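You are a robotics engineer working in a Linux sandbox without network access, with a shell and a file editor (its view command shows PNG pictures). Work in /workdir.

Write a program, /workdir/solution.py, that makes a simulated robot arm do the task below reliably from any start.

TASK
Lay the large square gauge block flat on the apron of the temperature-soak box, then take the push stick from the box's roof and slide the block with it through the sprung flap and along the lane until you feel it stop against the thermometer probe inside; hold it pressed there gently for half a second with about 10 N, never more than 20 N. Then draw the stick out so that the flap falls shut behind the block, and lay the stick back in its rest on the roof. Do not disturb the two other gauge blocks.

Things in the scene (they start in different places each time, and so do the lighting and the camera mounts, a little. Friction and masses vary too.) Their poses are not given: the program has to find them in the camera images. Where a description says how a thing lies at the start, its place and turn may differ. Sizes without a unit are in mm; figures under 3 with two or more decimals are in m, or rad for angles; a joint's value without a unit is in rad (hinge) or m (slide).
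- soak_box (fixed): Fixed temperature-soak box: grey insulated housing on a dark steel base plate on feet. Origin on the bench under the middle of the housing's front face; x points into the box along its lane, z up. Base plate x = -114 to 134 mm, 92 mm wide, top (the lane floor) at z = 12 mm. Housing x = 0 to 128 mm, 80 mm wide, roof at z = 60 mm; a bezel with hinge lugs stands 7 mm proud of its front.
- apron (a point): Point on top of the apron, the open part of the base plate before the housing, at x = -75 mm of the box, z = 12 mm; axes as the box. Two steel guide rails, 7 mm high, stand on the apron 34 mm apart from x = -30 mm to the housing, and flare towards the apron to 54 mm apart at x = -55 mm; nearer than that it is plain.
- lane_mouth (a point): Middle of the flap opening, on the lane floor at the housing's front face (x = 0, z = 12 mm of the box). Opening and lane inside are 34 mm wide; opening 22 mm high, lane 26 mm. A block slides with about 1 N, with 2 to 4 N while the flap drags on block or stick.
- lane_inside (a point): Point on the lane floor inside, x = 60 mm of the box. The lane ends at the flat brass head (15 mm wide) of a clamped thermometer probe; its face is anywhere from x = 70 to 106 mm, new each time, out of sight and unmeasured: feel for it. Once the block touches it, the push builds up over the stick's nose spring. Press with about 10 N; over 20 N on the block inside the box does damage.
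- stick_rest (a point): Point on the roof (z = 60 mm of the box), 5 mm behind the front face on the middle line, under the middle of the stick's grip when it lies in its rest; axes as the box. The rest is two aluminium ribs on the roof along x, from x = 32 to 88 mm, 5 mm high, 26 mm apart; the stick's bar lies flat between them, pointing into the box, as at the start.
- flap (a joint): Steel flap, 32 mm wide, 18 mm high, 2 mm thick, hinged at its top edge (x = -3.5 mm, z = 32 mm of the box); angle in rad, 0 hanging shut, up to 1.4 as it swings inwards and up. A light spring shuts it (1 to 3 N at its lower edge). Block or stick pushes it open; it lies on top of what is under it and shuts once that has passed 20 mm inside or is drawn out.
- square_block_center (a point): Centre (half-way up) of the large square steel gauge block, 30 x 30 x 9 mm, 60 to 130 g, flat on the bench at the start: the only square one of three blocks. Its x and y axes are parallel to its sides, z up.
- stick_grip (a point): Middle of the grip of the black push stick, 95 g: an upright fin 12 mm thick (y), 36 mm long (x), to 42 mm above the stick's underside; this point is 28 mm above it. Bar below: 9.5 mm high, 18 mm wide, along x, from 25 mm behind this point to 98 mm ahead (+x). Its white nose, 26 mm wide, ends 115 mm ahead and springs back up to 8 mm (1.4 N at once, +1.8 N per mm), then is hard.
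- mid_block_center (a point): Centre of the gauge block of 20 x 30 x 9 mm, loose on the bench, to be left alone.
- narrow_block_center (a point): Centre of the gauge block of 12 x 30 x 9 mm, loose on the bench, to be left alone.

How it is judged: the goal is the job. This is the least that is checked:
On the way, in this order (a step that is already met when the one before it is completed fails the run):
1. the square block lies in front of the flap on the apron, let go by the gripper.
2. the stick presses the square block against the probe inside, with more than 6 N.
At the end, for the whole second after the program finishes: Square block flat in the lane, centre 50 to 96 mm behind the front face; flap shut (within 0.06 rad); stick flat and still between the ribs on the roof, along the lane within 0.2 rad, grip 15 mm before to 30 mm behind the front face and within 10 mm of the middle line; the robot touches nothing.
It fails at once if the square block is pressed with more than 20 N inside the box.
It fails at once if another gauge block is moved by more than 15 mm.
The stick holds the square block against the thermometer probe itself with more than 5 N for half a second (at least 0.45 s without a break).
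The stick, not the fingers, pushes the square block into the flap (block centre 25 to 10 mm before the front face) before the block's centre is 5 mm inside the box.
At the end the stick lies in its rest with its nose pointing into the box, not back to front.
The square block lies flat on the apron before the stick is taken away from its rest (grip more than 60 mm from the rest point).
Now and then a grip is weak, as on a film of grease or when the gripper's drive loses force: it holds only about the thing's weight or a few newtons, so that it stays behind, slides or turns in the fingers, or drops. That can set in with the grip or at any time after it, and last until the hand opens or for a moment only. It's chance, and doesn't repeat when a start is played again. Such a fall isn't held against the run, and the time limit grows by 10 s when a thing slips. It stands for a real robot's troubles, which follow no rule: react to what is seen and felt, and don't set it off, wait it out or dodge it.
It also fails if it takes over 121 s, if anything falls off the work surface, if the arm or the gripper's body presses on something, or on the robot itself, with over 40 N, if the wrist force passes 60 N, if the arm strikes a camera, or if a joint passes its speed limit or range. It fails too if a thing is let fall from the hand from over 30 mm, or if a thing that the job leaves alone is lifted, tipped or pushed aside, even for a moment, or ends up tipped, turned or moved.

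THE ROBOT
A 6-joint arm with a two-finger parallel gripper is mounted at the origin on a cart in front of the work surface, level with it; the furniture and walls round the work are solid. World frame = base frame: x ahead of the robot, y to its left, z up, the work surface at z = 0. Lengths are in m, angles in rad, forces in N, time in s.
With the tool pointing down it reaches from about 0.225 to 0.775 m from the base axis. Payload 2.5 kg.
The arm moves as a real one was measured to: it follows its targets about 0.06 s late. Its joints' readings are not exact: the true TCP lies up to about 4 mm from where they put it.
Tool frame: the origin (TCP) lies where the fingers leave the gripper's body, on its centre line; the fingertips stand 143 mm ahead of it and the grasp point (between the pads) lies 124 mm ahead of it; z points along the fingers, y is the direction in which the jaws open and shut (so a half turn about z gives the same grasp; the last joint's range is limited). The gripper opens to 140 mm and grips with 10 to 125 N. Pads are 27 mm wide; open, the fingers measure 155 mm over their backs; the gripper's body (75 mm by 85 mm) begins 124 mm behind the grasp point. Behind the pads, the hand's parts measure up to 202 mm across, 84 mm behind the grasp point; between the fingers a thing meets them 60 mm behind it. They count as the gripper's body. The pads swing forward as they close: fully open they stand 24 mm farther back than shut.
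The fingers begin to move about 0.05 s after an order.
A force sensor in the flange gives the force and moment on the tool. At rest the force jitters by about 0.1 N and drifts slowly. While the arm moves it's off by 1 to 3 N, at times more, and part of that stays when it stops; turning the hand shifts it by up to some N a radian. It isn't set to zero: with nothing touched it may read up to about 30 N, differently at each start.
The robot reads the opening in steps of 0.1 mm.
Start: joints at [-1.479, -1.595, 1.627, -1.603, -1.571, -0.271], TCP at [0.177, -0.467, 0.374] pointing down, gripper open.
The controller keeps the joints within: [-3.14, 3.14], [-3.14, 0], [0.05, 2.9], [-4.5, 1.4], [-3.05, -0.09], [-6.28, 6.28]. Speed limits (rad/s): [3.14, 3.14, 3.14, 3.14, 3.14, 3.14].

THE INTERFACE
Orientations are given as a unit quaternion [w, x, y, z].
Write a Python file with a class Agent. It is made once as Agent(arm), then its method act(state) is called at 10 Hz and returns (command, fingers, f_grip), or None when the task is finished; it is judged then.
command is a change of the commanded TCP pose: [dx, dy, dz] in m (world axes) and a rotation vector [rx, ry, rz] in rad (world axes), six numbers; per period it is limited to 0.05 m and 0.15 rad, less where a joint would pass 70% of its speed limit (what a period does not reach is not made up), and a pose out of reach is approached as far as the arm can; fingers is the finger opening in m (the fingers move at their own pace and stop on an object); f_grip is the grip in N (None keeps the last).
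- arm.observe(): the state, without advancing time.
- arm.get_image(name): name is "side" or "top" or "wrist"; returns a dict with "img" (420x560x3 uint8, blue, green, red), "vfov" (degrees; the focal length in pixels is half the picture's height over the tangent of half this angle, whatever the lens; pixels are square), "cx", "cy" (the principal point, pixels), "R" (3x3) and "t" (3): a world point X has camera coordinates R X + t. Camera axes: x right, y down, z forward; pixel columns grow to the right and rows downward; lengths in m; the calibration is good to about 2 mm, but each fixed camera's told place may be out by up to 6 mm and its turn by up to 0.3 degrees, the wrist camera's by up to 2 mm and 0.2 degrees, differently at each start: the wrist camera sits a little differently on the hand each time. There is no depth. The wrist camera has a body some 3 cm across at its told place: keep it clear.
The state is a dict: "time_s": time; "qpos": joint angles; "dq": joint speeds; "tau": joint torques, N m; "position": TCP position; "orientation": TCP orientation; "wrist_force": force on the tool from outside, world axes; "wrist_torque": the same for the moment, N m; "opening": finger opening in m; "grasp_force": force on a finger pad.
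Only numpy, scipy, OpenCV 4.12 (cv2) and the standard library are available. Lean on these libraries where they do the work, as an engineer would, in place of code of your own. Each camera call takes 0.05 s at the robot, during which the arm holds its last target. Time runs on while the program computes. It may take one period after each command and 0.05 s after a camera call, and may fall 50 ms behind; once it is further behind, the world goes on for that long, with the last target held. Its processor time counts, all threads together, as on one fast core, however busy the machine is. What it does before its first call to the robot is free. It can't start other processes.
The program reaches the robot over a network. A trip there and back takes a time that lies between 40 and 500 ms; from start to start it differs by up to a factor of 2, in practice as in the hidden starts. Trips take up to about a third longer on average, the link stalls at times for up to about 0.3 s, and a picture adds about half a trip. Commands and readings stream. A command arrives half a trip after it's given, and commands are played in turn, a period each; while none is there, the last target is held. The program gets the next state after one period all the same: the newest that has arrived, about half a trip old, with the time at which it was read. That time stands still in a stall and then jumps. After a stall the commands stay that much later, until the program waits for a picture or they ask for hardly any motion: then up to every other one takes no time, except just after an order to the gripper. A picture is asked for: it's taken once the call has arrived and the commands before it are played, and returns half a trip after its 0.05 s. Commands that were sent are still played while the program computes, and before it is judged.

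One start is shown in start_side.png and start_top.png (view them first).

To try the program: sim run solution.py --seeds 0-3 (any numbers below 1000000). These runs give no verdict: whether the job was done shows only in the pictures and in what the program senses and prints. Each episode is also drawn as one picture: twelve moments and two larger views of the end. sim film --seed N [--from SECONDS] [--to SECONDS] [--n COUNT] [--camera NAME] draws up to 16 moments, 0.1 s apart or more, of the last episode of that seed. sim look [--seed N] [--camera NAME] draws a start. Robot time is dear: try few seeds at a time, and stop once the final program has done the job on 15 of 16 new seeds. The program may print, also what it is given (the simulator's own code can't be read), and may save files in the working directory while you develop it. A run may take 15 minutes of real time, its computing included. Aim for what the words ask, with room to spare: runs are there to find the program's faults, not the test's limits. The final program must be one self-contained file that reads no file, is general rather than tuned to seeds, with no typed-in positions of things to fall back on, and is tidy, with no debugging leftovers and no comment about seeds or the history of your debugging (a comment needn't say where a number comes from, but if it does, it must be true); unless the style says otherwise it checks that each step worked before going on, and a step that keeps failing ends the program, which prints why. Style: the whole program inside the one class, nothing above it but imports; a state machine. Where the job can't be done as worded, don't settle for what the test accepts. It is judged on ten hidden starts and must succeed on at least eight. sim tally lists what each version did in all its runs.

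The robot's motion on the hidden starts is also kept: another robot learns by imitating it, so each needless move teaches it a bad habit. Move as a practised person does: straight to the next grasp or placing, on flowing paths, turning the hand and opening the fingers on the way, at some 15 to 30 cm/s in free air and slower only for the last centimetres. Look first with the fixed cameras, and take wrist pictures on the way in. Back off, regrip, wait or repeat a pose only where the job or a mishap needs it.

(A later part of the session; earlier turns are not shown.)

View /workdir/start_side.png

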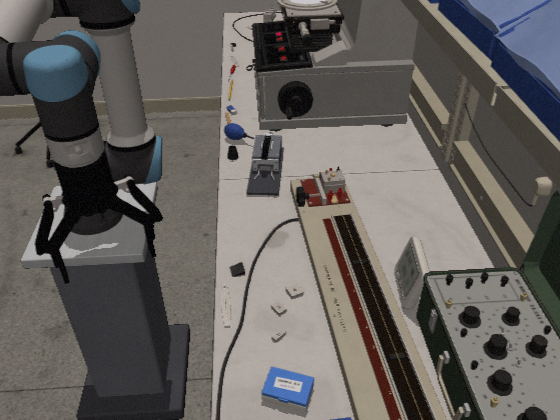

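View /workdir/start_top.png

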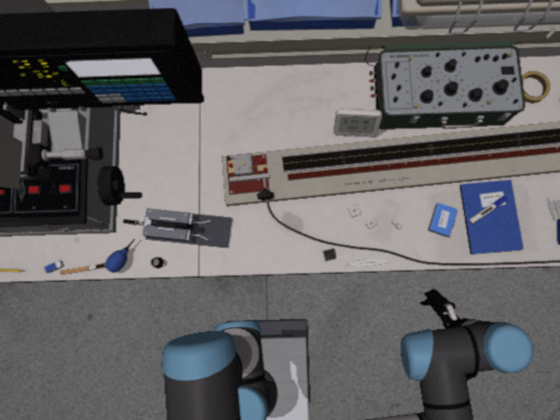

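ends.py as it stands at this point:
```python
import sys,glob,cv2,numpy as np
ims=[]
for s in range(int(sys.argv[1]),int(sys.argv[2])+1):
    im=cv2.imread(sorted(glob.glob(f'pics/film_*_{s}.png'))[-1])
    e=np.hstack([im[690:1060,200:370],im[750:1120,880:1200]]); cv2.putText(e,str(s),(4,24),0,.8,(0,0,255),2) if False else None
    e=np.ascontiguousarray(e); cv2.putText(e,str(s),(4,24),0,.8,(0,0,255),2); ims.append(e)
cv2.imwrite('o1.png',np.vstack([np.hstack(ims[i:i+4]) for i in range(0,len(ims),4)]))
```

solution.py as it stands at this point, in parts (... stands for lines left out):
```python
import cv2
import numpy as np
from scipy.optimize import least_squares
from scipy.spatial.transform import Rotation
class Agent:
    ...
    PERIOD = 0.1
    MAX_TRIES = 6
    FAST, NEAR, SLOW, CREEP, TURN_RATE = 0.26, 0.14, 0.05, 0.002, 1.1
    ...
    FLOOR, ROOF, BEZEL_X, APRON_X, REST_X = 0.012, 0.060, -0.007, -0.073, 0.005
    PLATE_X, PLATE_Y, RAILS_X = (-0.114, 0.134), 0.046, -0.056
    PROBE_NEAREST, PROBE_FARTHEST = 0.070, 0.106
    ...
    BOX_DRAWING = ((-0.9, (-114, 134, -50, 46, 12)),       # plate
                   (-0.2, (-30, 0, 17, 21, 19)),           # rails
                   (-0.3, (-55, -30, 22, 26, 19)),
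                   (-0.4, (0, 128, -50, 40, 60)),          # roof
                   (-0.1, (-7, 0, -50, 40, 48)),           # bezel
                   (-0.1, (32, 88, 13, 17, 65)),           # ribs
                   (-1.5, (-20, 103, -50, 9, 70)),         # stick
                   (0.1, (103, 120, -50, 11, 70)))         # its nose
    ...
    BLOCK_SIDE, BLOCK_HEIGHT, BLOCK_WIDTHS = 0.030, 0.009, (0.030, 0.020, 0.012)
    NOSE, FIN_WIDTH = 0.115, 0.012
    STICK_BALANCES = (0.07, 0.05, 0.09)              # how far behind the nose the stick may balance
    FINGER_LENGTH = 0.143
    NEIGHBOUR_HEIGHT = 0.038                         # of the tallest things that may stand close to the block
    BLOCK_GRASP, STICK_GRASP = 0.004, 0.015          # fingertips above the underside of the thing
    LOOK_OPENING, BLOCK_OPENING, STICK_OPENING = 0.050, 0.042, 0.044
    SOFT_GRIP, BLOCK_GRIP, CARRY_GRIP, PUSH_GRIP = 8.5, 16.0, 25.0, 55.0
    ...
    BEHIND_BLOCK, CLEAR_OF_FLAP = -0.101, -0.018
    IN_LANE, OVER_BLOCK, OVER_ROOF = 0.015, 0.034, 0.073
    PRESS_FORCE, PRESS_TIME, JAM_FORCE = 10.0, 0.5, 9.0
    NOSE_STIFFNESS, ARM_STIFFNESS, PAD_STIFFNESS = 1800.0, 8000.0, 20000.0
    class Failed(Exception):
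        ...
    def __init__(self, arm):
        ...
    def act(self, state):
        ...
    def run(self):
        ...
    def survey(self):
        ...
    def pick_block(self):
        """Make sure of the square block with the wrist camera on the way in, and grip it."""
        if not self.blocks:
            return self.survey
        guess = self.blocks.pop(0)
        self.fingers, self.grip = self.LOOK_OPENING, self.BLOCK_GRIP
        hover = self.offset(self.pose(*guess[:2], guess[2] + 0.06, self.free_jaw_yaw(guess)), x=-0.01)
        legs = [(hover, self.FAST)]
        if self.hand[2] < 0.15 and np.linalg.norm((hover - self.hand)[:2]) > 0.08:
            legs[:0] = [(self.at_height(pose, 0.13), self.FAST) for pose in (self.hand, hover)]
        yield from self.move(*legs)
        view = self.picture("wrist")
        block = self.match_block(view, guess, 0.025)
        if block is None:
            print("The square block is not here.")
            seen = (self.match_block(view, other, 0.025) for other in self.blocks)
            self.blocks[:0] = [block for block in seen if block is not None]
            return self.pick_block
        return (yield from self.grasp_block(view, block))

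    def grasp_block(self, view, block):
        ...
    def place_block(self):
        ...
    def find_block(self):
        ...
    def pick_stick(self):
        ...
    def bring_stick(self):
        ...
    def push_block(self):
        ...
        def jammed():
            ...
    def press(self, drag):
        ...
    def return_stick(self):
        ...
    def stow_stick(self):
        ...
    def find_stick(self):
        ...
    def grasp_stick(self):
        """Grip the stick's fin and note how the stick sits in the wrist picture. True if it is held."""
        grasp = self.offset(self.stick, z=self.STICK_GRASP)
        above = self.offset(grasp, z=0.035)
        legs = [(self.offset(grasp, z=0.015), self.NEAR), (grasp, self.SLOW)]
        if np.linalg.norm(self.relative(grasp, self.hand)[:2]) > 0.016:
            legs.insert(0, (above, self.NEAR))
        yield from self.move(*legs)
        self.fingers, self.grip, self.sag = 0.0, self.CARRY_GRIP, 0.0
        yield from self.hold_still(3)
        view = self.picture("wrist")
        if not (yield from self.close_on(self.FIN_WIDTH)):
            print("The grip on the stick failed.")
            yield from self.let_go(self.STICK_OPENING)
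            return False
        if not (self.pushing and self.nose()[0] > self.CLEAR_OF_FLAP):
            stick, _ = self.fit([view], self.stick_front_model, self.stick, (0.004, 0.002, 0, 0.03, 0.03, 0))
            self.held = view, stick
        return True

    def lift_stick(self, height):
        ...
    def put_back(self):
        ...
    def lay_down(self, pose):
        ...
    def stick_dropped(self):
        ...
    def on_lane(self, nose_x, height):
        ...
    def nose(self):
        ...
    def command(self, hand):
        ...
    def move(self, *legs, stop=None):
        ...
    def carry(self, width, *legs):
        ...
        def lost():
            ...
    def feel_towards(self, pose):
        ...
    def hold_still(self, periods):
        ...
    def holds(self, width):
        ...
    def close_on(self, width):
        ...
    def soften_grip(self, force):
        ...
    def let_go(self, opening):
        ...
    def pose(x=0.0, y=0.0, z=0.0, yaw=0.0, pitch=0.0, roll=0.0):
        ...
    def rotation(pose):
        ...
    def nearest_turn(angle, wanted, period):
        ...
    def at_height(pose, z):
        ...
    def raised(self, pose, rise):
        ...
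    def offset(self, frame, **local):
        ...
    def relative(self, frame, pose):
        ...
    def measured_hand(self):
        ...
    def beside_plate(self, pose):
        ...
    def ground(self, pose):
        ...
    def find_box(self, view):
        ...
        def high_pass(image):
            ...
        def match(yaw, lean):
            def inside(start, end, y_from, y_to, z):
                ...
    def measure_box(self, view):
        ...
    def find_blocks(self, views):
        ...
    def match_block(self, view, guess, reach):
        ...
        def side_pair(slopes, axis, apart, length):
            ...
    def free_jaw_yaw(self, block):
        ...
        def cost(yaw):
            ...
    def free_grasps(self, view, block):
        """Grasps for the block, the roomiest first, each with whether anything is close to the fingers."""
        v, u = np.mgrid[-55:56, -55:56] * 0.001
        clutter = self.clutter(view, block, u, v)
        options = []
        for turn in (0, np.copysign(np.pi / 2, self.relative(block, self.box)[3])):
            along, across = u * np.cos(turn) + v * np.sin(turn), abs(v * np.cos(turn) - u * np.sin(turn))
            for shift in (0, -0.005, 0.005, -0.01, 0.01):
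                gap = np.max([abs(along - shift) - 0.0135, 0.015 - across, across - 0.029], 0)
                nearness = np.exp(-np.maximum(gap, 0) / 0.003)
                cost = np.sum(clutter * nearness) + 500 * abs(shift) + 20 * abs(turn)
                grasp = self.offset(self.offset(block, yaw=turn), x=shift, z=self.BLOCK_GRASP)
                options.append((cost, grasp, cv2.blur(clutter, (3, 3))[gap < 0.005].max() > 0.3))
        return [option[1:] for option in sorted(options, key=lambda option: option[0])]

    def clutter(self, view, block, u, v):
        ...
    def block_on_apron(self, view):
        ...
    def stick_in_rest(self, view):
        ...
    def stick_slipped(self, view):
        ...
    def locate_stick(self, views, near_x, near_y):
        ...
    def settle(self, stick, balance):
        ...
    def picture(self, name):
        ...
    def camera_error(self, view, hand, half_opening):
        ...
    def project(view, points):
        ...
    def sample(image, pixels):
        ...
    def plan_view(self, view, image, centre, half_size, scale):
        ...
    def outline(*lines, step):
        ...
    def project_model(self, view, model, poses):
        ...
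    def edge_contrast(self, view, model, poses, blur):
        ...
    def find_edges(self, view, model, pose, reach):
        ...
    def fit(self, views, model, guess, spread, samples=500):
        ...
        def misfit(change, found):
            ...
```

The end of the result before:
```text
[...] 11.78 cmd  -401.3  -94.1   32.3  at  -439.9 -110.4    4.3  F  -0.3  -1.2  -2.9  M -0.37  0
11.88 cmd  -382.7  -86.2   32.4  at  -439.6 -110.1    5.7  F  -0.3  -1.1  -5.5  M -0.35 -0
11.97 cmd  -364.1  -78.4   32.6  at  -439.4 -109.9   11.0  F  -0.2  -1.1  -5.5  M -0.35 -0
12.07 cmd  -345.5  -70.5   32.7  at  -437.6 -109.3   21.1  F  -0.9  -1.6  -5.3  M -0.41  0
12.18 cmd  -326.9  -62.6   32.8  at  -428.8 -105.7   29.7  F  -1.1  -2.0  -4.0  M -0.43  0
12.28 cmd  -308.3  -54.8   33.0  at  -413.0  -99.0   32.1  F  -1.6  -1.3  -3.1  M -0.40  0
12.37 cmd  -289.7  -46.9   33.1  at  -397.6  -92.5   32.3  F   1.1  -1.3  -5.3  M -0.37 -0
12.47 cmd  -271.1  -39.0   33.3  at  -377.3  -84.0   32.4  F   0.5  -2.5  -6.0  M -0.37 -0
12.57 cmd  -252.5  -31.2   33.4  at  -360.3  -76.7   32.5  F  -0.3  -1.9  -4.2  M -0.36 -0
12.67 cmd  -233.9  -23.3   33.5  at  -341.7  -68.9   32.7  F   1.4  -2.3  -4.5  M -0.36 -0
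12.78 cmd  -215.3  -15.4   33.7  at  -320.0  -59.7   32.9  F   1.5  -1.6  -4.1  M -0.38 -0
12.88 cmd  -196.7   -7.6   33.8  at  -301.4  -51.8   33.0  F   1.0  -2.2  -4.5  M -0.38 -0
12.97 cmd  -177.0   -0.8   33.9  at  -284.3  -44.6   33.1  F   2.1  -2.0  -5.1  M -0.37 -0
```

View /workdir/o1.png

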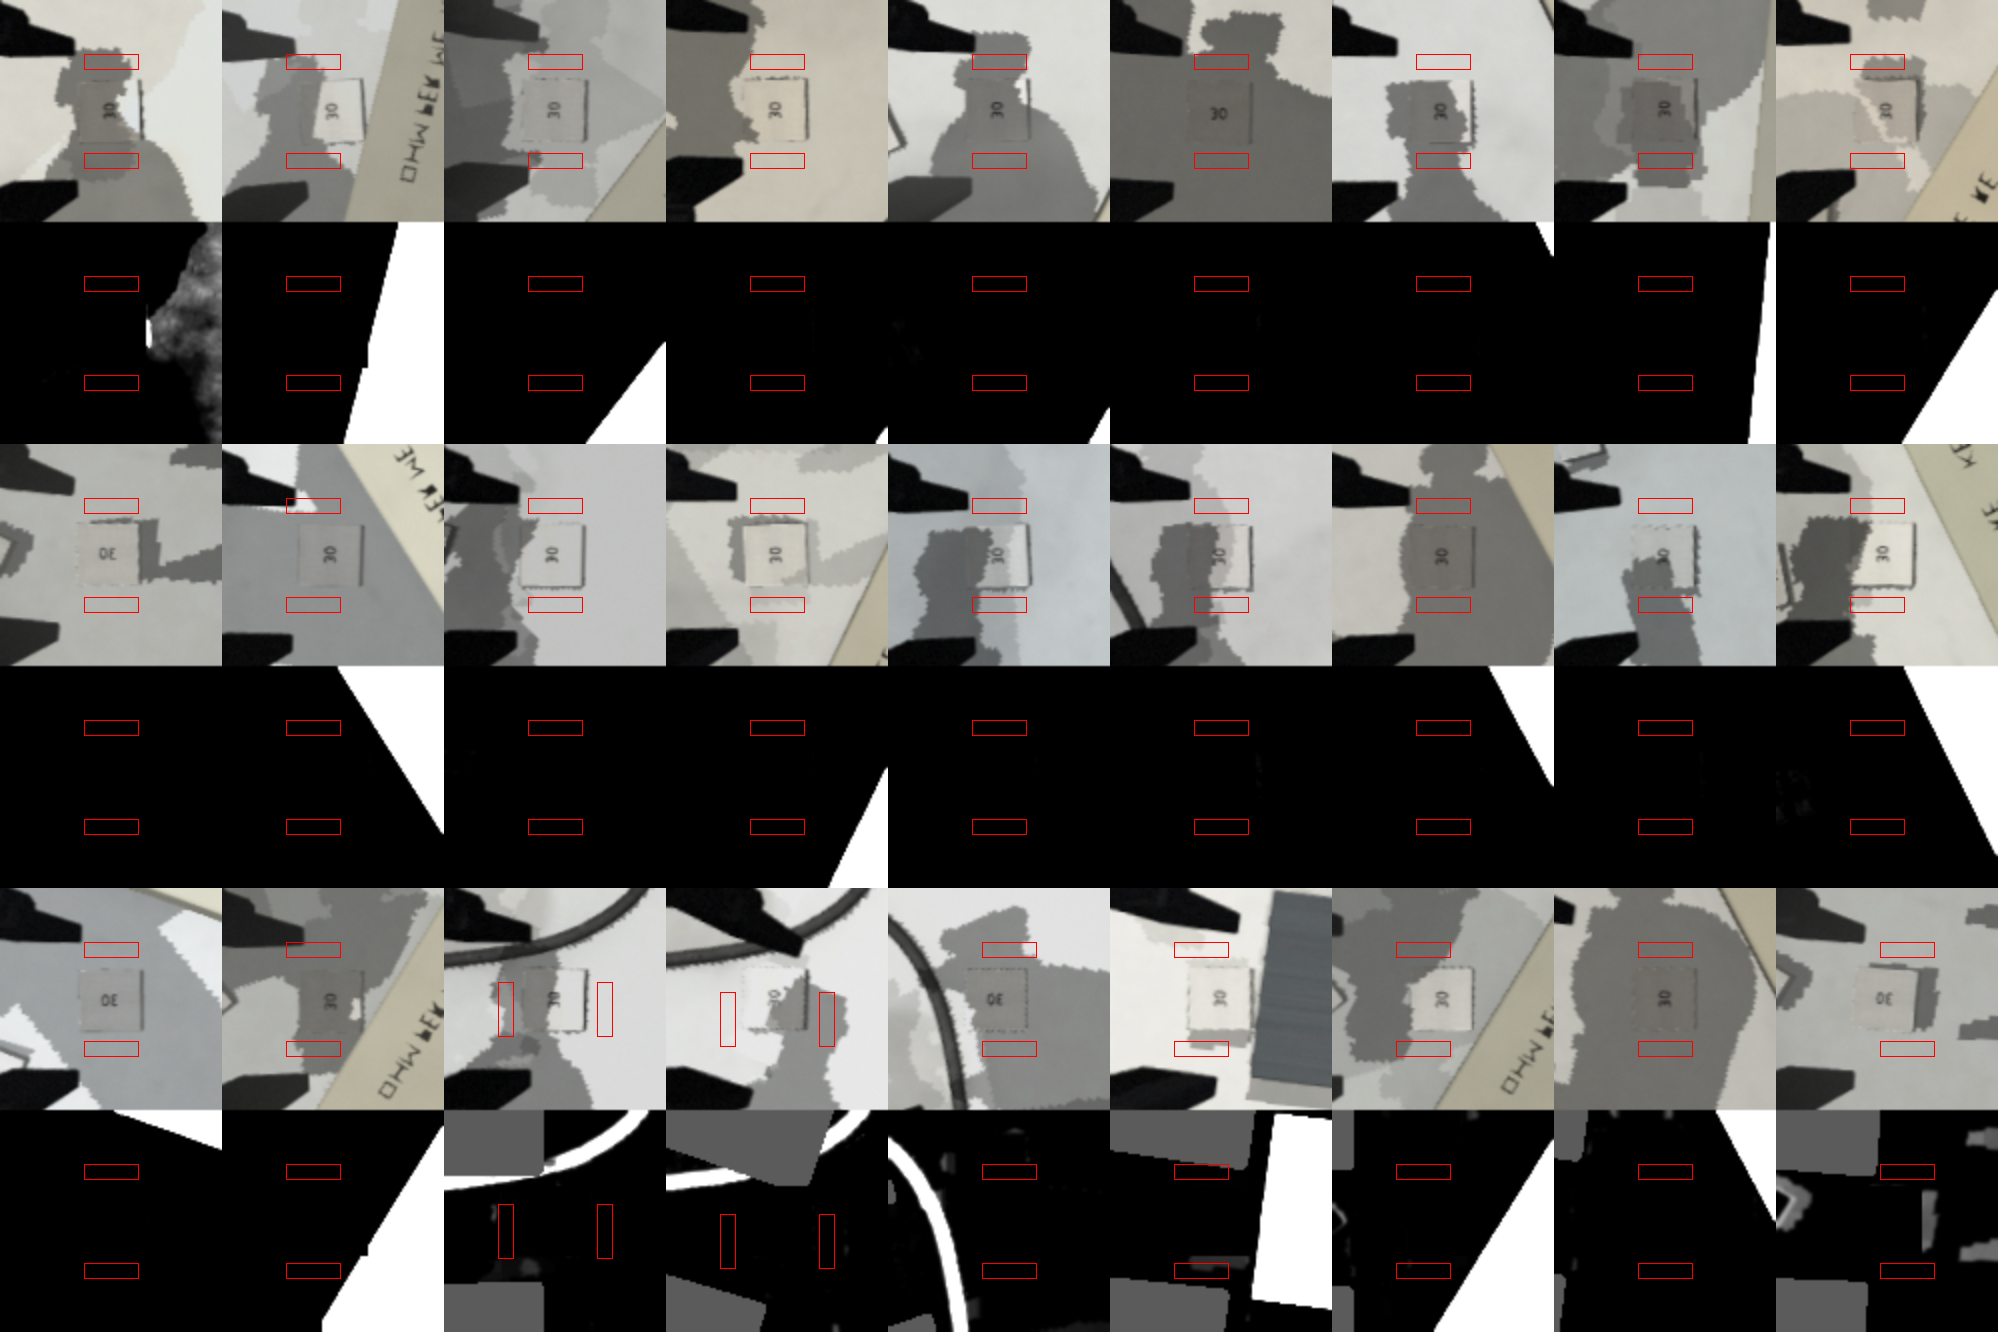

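```bash
cd /workdir && sed -i 's/+ 500 \* abs(shift)/+ 800 * abs(shift)/; s/guess\[2\] + 0.06, self.free_jaw_yaw(guess)), x=-0.01)/guess[2] + 0.065, self.free_jaw_yaw(guess)), x=-0.022)/' solution.py && grep -n "hover = self.offset" solution.py; awk 'length>120{print FNR" "length}' solution.py; python3 -m pyflakes solution.py; python3 mkdev.py; sim run dev.py --seeds 208,212,213 | grep -v -e drawn -e stick_front
```

```text
123:        hover = self.offset(self.pose(*guess[:2], guess[2] + 0.065, self.free_jaw_yaw(guess)), x=-0.022)
seed 208: ran (29.07 s, 1.0 s of it while the program computed)
  peaks (forces smoothed over 0.04 s; joint_speed as a share of its limit): {'wrist_N': 10.74, 'joint_speed': 0.29}
  printed:
    run_1799224141.9202.pkl
    0.0 survey
    0.8 pick_block
    3.8   fit fingers -0.7 -0.7 -0.0  0.000 0.000 q=1.00 (0.01s)
    3.8   match 0.67 0.59 0.64
    5.4 place_block
    8.2   fit box 1.4 -2.6 1.8  0.005 0.000 q=0.95 (0.08s)
    9.2 pick_stick
    10.8   fit block 0.2 1.0 0.0  -0.002 0.000 q=1.00 (0.02s)
    12.4 bring_stick
    15.5   fit block 1.3 -1.2 0.0  0.001 0.000 q=1.00 (0.01s)
    15.5 push_block
    Pressed with 9.7 N, the nose 77 mm inside the box.
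    22.5 return_stick
    25.0 stow_stick
    Done: the block was pressed against the probe and the stick is back in its rest.
seed 212: ran (26.85 s, 0.97 s of it while the program computed)
  peaks (forces smoothed over 0.04 s; joint_speed as a share of its limit): {'wrist_N': 10.59, 'joint_speed': 0.2}
  printed:
    run_1799224142.1511.pkl
    0.0 survey
    0.9 pick_block
    3.5   fit fingers -3.6 1.6 -0.0  0.000 0.000 q=1.00 (0.01s)
    3.5   match 0.73 0.59 0.63
    5.2 place_block
    8.2   fit box 1.2 0.8 0.8  -0.015 0.000 q=0.83 (0.11s)
    9.2 pick_stick
    10.7   fit block -0.2 0.4 0.0  -0.047 0.000 q=1.00 (0.02s)
    12.3 bring_stick
    15.4   fit block -0.7 -1.3 0.0  -0.033 0.000 q=1.00 (0.01s)
    15.4 push_block
    Pressed with 9.5 N, the nose 50 mm inside the box.
    20.5 return_stick
    22.7 stow_stick
    Done: the block was pressed against the probe and the stick is back in its rest.
seed 213: ran (31.13 s, 1.3 s of it while the program computed)
  peaks (forces smoothed over 0.04 s; joint_speed as a share of its limit): {'wrist_N': 10.7, 'joint_speed': 0.27}
  printed:
    run_1799224142.1188.pkl
    0.0 survey
    0.8 pick_block
    4.3   fit fingers -1.2 0.2 -0.0  0.000 0.000 q=1.00 (0.01s)
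    4.3   match 0.77 0.55 0.60
    6.0 place_block
    The block slipped out of the fingers.
    6.7 find_block
    7.9   match 0.81 0.58 0.64
    9.9 place_block
    12.4   fit box -2.6 -5.0 1.1  -0.007 0.000 q=0.94 (0.08s)
    13.4 pick_stick
    14.8   fit block 0.2 0.9 0.0  0.002 0.000 q=1.00 (0.01s)
    16.4 bring_stick
    19.4   fit block 0.7 -1.5 0.0  0.002 0.000 q=1.00 (0.01s)
    19.4 push_block
    Pressed with 9.4 N, the nose 58 mm inside the box.
    24.9 return_stick
    27.1 stow_stick
    Done: the block was pressed against the probe and the stick is back in its rest.
3 run
```

```bash
cd /workdir && python3 - <<'E'
s=open('solution.py').read()
a='''        yield from self.move(*legs)
        view = self.picture("wrist")
        block = self.match_block(view, guess, 0.025)
        if block is None:
            print("The square block is not here.")
            seen = (self.match_block(view, other, 0.025) for other in self.blocks)
            self.blocks[:0] = [block for block in seen if block is not None]
            return self.pick_block
        return (yield from self.grasp_block(view, block))
'''
b='''        # Should the hand's shadow spoil the first look, a second one is taken from farther back.
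        for path in (legs, [(self.offset(hover, x=-0.025, z=0.03), self.NEAR)]):
            yield from self.move(*path)
            view = self.picture("wrist")
            block = self.match_block(view, guess, 0.025)
            if block is not None:
                return (yield from self.grasp_block(view, block))
        print("The square block is not here.")
        seen = (self.match_block(view, other, 0.025) for other in self.blocks)
        self.blocks[:0] = [block for block in seen if block is not None]
        return self.pick_block
'''
assert a in s
open('solution.py','w').write(s.replace(a,b))
E
python3 -m pyflakes solution.py; sed -n 100,160p solution.py; sim run solution.py --seeds 300-303 | grep -v drawn
```

```text
        except self.Failed as reason:
            print(f"Stopped: {reason}.")

    # ------------------------------------------------------------------ states: the block

    def survey(self):
        """Find the box and the square block with the fixed cameras; if the block was lost, clear their view first."""
        if self.box is not None:
            yield from self.move((self.at_height(self.hand, 0.15), self.FAST), (self.home, self.FAST))
        self.overview = self.picture("top")
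        if self.box is None:
            self.box = self.find_box(self.overview)
        self.blocks = self.find_blocks([self.overview, self.picture("side")])
        if not self.blocks:
            raise self.Failed("the square block is not to be seen")
        return self.pick_block

    def pick_block(self):
        """Make sure of the square block with the wrist camera on the way in, and grip it."""
        if not self.blocks:
            return self.survey
        guess = self.blocks.pop(0)
        self.fingers, self.grip = self.LOOK_OPENING, self.BLOCK_GRIP
        hover = self.offset(self.pose(*guess[:2], guess[2] + 0.065, self.free_jaw_yaw(guess)), x=-0.022)
        legs = [(hover, self.FAST)]
        if self.hand[2] < 0.15 and np.linalg.norm((hover - self.hand)[:2]) > 0.08:
            legs[:0] = [(self.at_height(pose, 0.13), self.FAST) for pose in (self.hand, hover)]
        # Should the hand's shadow spoil the first look, a second one is taken from farther back.
        for path in (legs, [(self.offset(hover, x=-0.025, z=0.03), self.NEAR)]):
            yield from self.move(*path)
            view = self.picture("wrist")
            block = self.match_block(view, guess, 0.025)
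            if block is not None:
                return (yield from self.grasp_block(view, block))
        print("The square block is not here.")
        seen = (self.match_block(view, other, 0.025) for other in self.blocks)
        self.blocks[:0] = [block for block in seen if block is not None]
        return self.pick_block

    def grasp_block(self, view, block):
        """Grip the block where the fingers have most room; beside a dropped block they feel their way down."""
        block[3] = self.nearest_turn(block[3], self.hand[3], np.pi / 2)
        self.fingers = self.BLOCK_OPENING
        for grasp, tight in self.free_grasps(view, block):
            careful = tight and self.block_dropped
            above = self.raised(grasp, self.NEIGHBOUR_HEIGHT)
            yield from self.move((above, self.NEAR), (self.raised(grasp, 0.02), self.NEAR),
                                 (self.raised(grasp, 0.01) if careful else grasp, self.SLOW))
            if careful and not (yield from self.feel_towards(grasp)):
                print("Something is in a finger's way.")
                yield from self.move((above, self.NEAR))
                continue
            if (yield from self.close_on(self.BLOCK_SIDE)):
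                self.block_ahead = self.relative(grasp, block)[0]
                return self.place_block
            print("The grip on the block failed.")
            yield from self.let_go(self.BLOCK_OPENING)
            self.lost_at = grasp
            return self.find_block
        raise self.Failed("the fingers have no room beside the block")

seed 300: ran (29.76 s, 1.0 s of it while the program computed)
  peaks (forces smoothed over 0.04 s; joint_speed as a share of its limit): {'wrist_N': 10.38, 'joint_speed': 0.3}
  printed:
    Pressed with 9.8 N, the nose 71 mm inside the box.
    Done: the block was pressed against the probe and the stick is back in its rest.
seed 301: ran (31.25 s, 1.06 s of it while the program computed)
  peaks (forces smoothed over 0.04 s; joint_speed as a share of its limit): {'wrist_N': 10.49, 'joint_speed': 0.28}
  printed:
    Pressed with 9.7 N, the nose 76 mm inside the box.
    Done: the block was pressed against the probe and the stick is back in its rest.
seed 302: ran (26.22 s, 1.03 s of it while the program computed)
  peaks (forces smoothed over 0.04 s; joint_speed as a share of its limit): {'wrist_N': 10.14, 'joint_speed': 0.25}
  printed:
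    Pressed with 9.5 N, the nose 50 mm inside the box.
    Done: the block was pressed against the probe and the stick is back in its rest.
seed 303: ran (29.37 s, 0.99 s of it while the program computed)
  peaks (forces smoothed over 0.04 s; joint_speed as a share of its limit): {'wrist_N': 10.56, 'joint_speed': 0.22}
  printed:
    Pressed with 9.9 N, the nose 73 mm inside the box.
    Done: the block was pressed against the probe and the stick is back in its rest.
4 run
```

```bash
cd /workdir && sim run solution.py --seeds 304-307 | grep -v drawn
```

```text
seed 304: ran (27.67 s, 1.03 s of it while the program computed)
  peaks (forces smoothed over 0.04 s; joint_speed as a share of its limit): {'wrist_N': 10.58, 'joint_speed': 0.22}
  printed:
    Pressed with 9.9 N, the nose 51 mm inside the box.
    Done: the block was pressed against the probe and the stick is back in its rest.
seed 305: ran (26.6 s, 1.04 s of it while the program computed)
  peaks (forces smoothed over 0.04 s; joint_speed as a share of its limit): {'wrist_N': 11.0, 'joint_speed': 0.28}
  printed:
    Pressed with 9.8 N, the nose 47 mm inside the box.
    Done: the block was pressed against the probe and the stick is back in its rest.
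seed 306: ran (29.15 s, 0.96 s of it while the program computed)
  peaks (forces smoothed over 0.04 s; joint_speed as a share of its limit): {'wrist_N': 10.78, 'joint_speed': 0.27}
  printed:
    Pressed with 10.0 N, the nose 79 mm inside the box.
    Done: the block was pressed against the probe and the stick is back in its rest.
seed 307: ran (28.92 s, 1.02 s of it while the program computed)
  peaks (forces smoothed over 0.04 s; joint_speed as a share of its limit): {'wrist_N': 11.24, 'joint_speed': 0.18}
  printed:
    The stick has sagged onto the apron and is carried a little higher.
    Pressed with 9.8 N, the nose 52 mm inside the box.
    Done: the block was pressed against the probe and the stick is back in its rest.
4 run
```

```bash
cd /workdir && sim run solution.py --seeds 308-311 | grep -v drawn
```

```text
seed 308: ran (27.58 s, 0.97 s of it while the program computed)
  peaks (forces smoothed over 0.04 s; joint_speed as a share of its limit): {'wrist_N': 10.84, 'joint_speed': 0.21}
  printed:
    Pressed with 9.8 N, the nose 53 mm inside the box.
    Done: the block was pressed against the probe and the stick is back in its rest.
seed 309: ran (25.86 s, 1.02 s of it while the program computed)
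  peaks (forces smoothed over 0.04 s; joint_speed as a share of its limit): {'wrist_N': 10.51, 'joint_speed': 0.23}
  printed:
    Pressed with 9.8 N, the nose 52 mm inside the box.
    Done: the block was pressed against the probe and the stick is back in its rest.
seed 310: ran (27.0 s, 0.98 s of it while the program computed)
  peaks (forces smoothed over 0.04 s; joint_speed as a share of its limit): {'wrist_N': 10.34, 'joint_speed': 0.19}
  printed:
    Pressed with 9.9 N, the nose 53 mm inside the box.
    Done: the block was pressed against the probe and the stick is back in its rest.
seed 311: ran (27.27 s, 1.01 s of it while the program computed)
  peaks (forces smoothed over 0.04 s; joint_speed as a share of its limit): {'wrist_N': 10.11, 'joint_speed': 0.27}
  printed:
    Pressed with 9.7 N, the nose 48 mm inside the box.
    Done: the block was pressed against the probe and the stick is back in its rest.
4 run
```

```bash
cd /workdir && sim run solution.py --seeds 312-315 | grep -v drawn; python3 ends.py 300 315; sim tally | tail -22
```

View /workdir/o1.png

```text
seed 312: ran (31.1 s, 0.92 s of it while the program computed)
  peaks (forces smoothed over 0.04 s; joint_speed as a share of its limit): {'wrist_N': 10.44, 'joint_speed': 0.22}
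  printed:
    The stick has slipped in the fingers.
    Pressed with 9.2 N, the nose 64 mm inside the box.
    Done: the block was pressed against the probe and the stick is back in its rest.
seed 313: ran (27.39 s, 0.97 s of it while the program computed)
  peaks (forces smoothed over 0.04 s; joint_speed as a share of its limit): {'wrist_N': 10.4, 'joint_speed': 0.25}
  printed:
    Pressed with 9.8 N, the nose 66 mm inside the box.
    Done: the block was pressed against the probe and the stick is back in its rest.
seed 314: ran (26.02 s, 1.01 s of it while the program computed)
  peaks (forces smoothed over 0.04 s; joint_speed as a share of its limit): {'wrist_N': 10.81, 'joint_speed': 0.21}
  printed:
    Pressed with 9.4 N, the nose 49 mm inside the box.
    Done: the block was pressed against the probe and the stick is back in its rest.
seed 315: ran (30.92 s, 0.92 s of it while the program computed)
  peaks (forces smoothed over 0.04 s; joint_speed as a share of its limit): {'wrist_N': 10.54, 'joint_speed': 0.33}
  printed:
    Pressed with 10.0 N, the nose 79 mm inside the box.
    Done: the block was pressed against the probe and the stick is back in its rest.
4 run
versions 1-18: 62 runs
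version 19, dev_h.py: 1 runs, on seeds 30; peak wrist force 11 N, highest fall 22 mm, largest shift of a thing to be left alone 0 mm
version 20, dev_f.py: 1 runs, on seeds 28; peak wrist force 3 N, highest fall 17 mm, largest shift of a thing to be left alone 0 mm
version 21, dev_g.py: 1 runs, on seeds 29; peak wrist force 33 N, highest fall 69 mm, largest shift of a thing to be left alone 0 mm
version 22, dev_e.py: 1 runs, on seeds 27; peak wrist force 38 N, highest fall 9 mm, largest shift of a thing to be left alone 0 mm
version 23, dev_i.py: 1 runs, on seeds 31; peak wrist force 11 N, highest fall 0 mm, largest shift of a thing to be left alone 0 mm
version 24, dev_g.py: 1 runs, on seeds 29; peak wrist force 11 N, highest fall 0 mm, largest shift of a thing to be left alone 0 mm
version 25, dev_h.py: 1 runs, on seeds 30; peak wrist force 10 N, highest fall 19 mm, largest shift of a thing to be left alone 0 mm
version 26, dev_f.py: 1 runs, on seeds 28; peak wrist force 11 N, highest fall 0 mm, largest shift of a thing to be left alone 0 mm
version 27, solution.py: 12 runs, on seeds 200-211; peak wrist force 58 N, highest fall 0 mm, largest shift of a thing to be left alone 0 mm
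version 28, dev.py: 2 runs, on seeds 204,208; peak wrist force 58 N, highest fall 2 mm, largest shift of a thing to be left alone 0 mm
version 29, dev.py: 3 runs, on seeds 208,212-213; peak wrist force 11 N, highest fall 0 mm, largest shift of a thing to be left alone 0 mm
version 30, solution.py as it stands: 16 runs, on seeds 300-315; peak wrist force 11 N, highest fall 0 mm, largest shift of a thing to be left alone 0 mm
```

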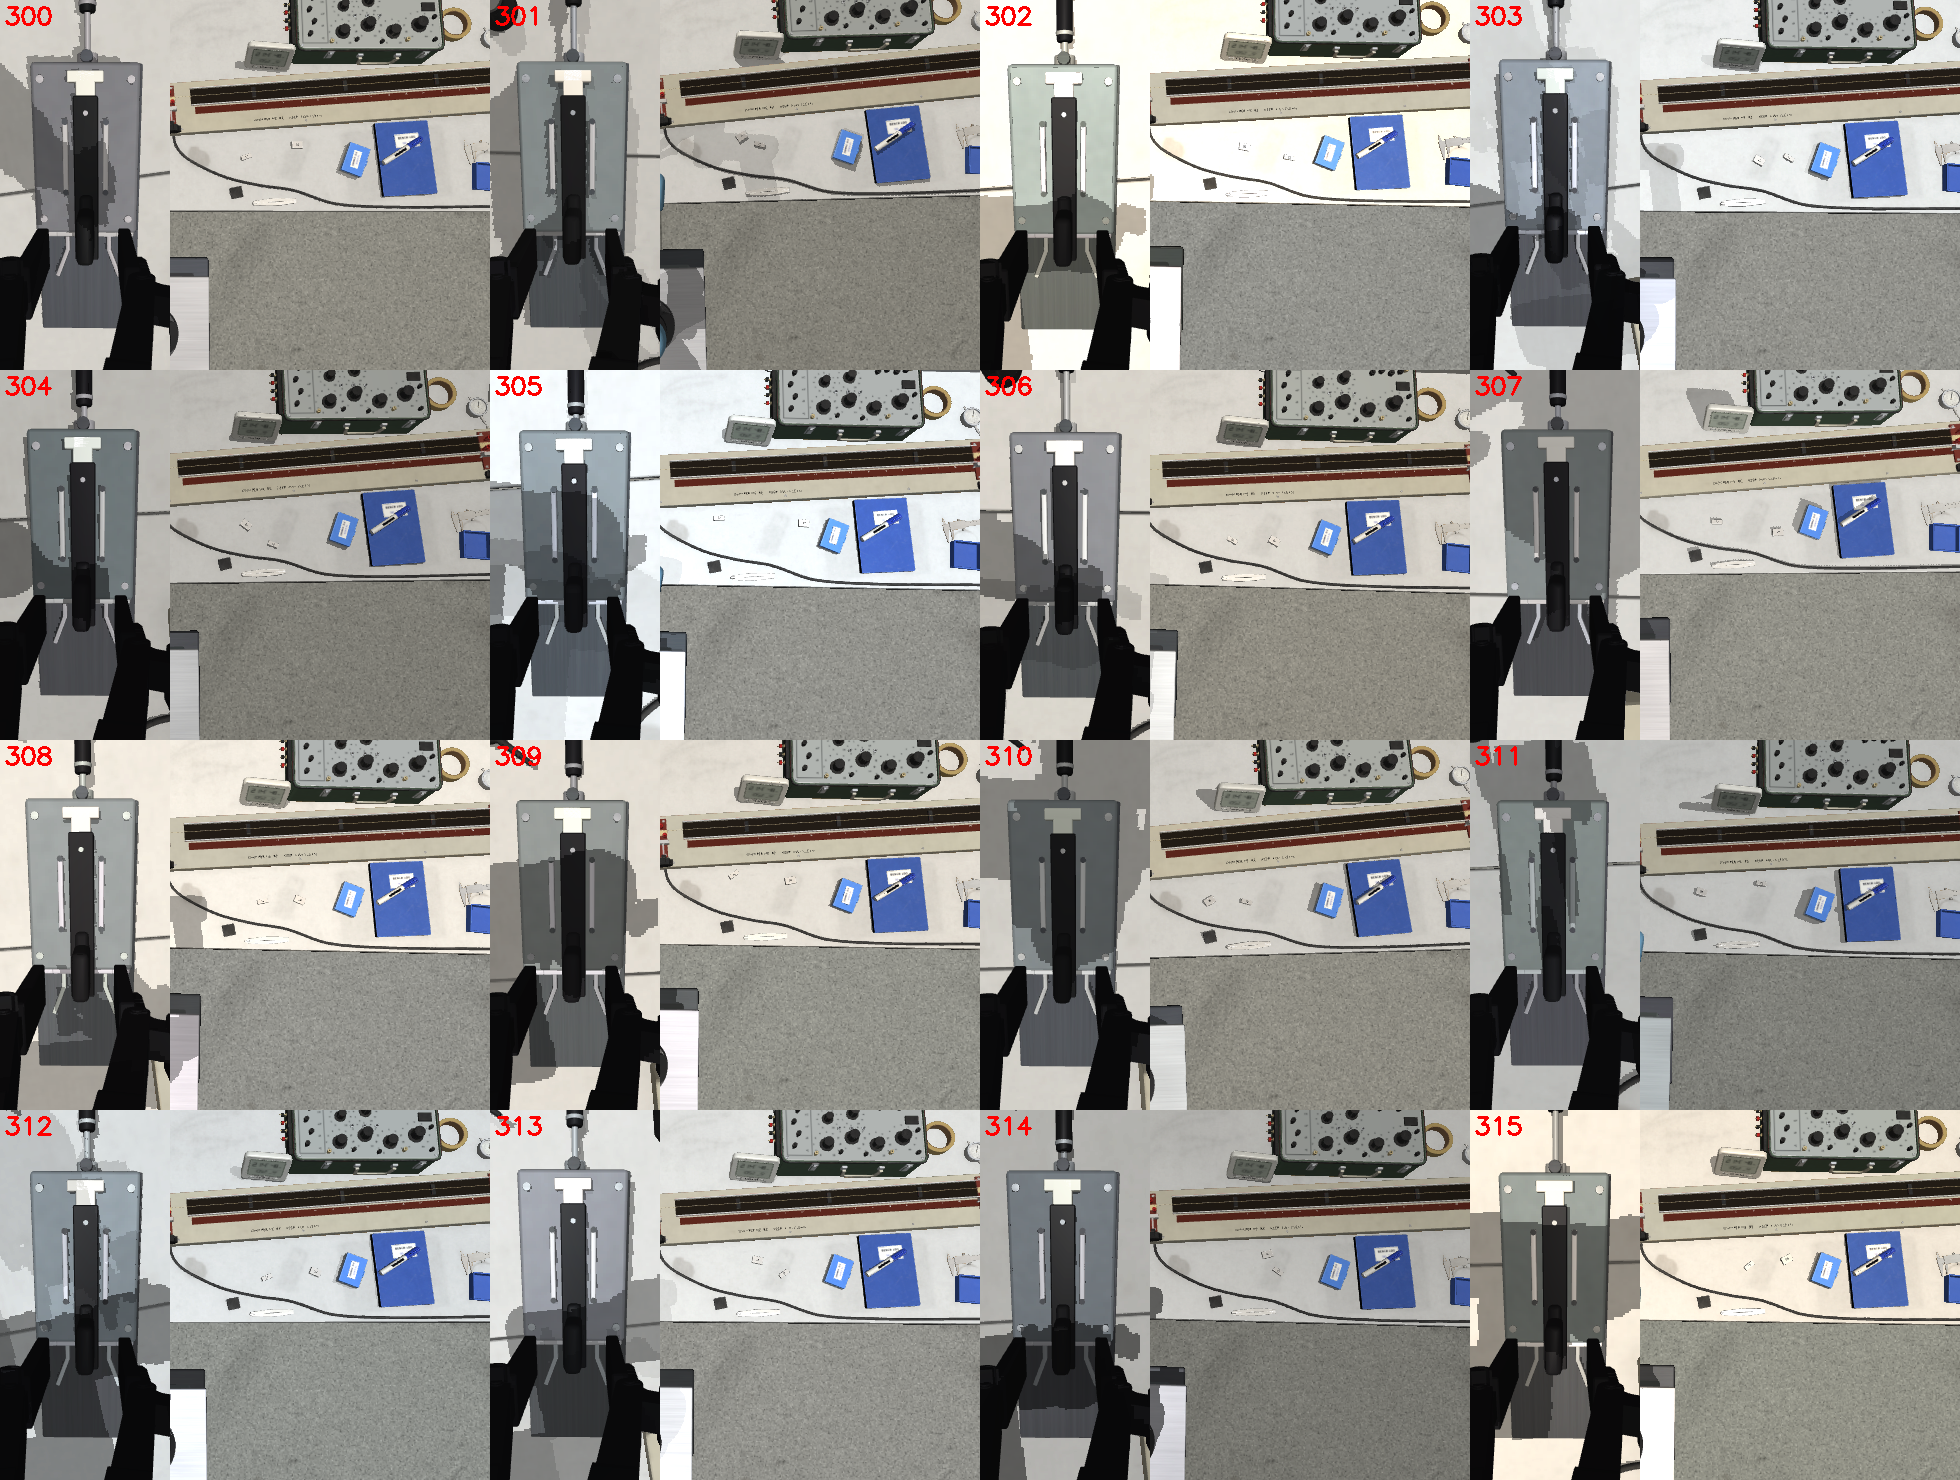

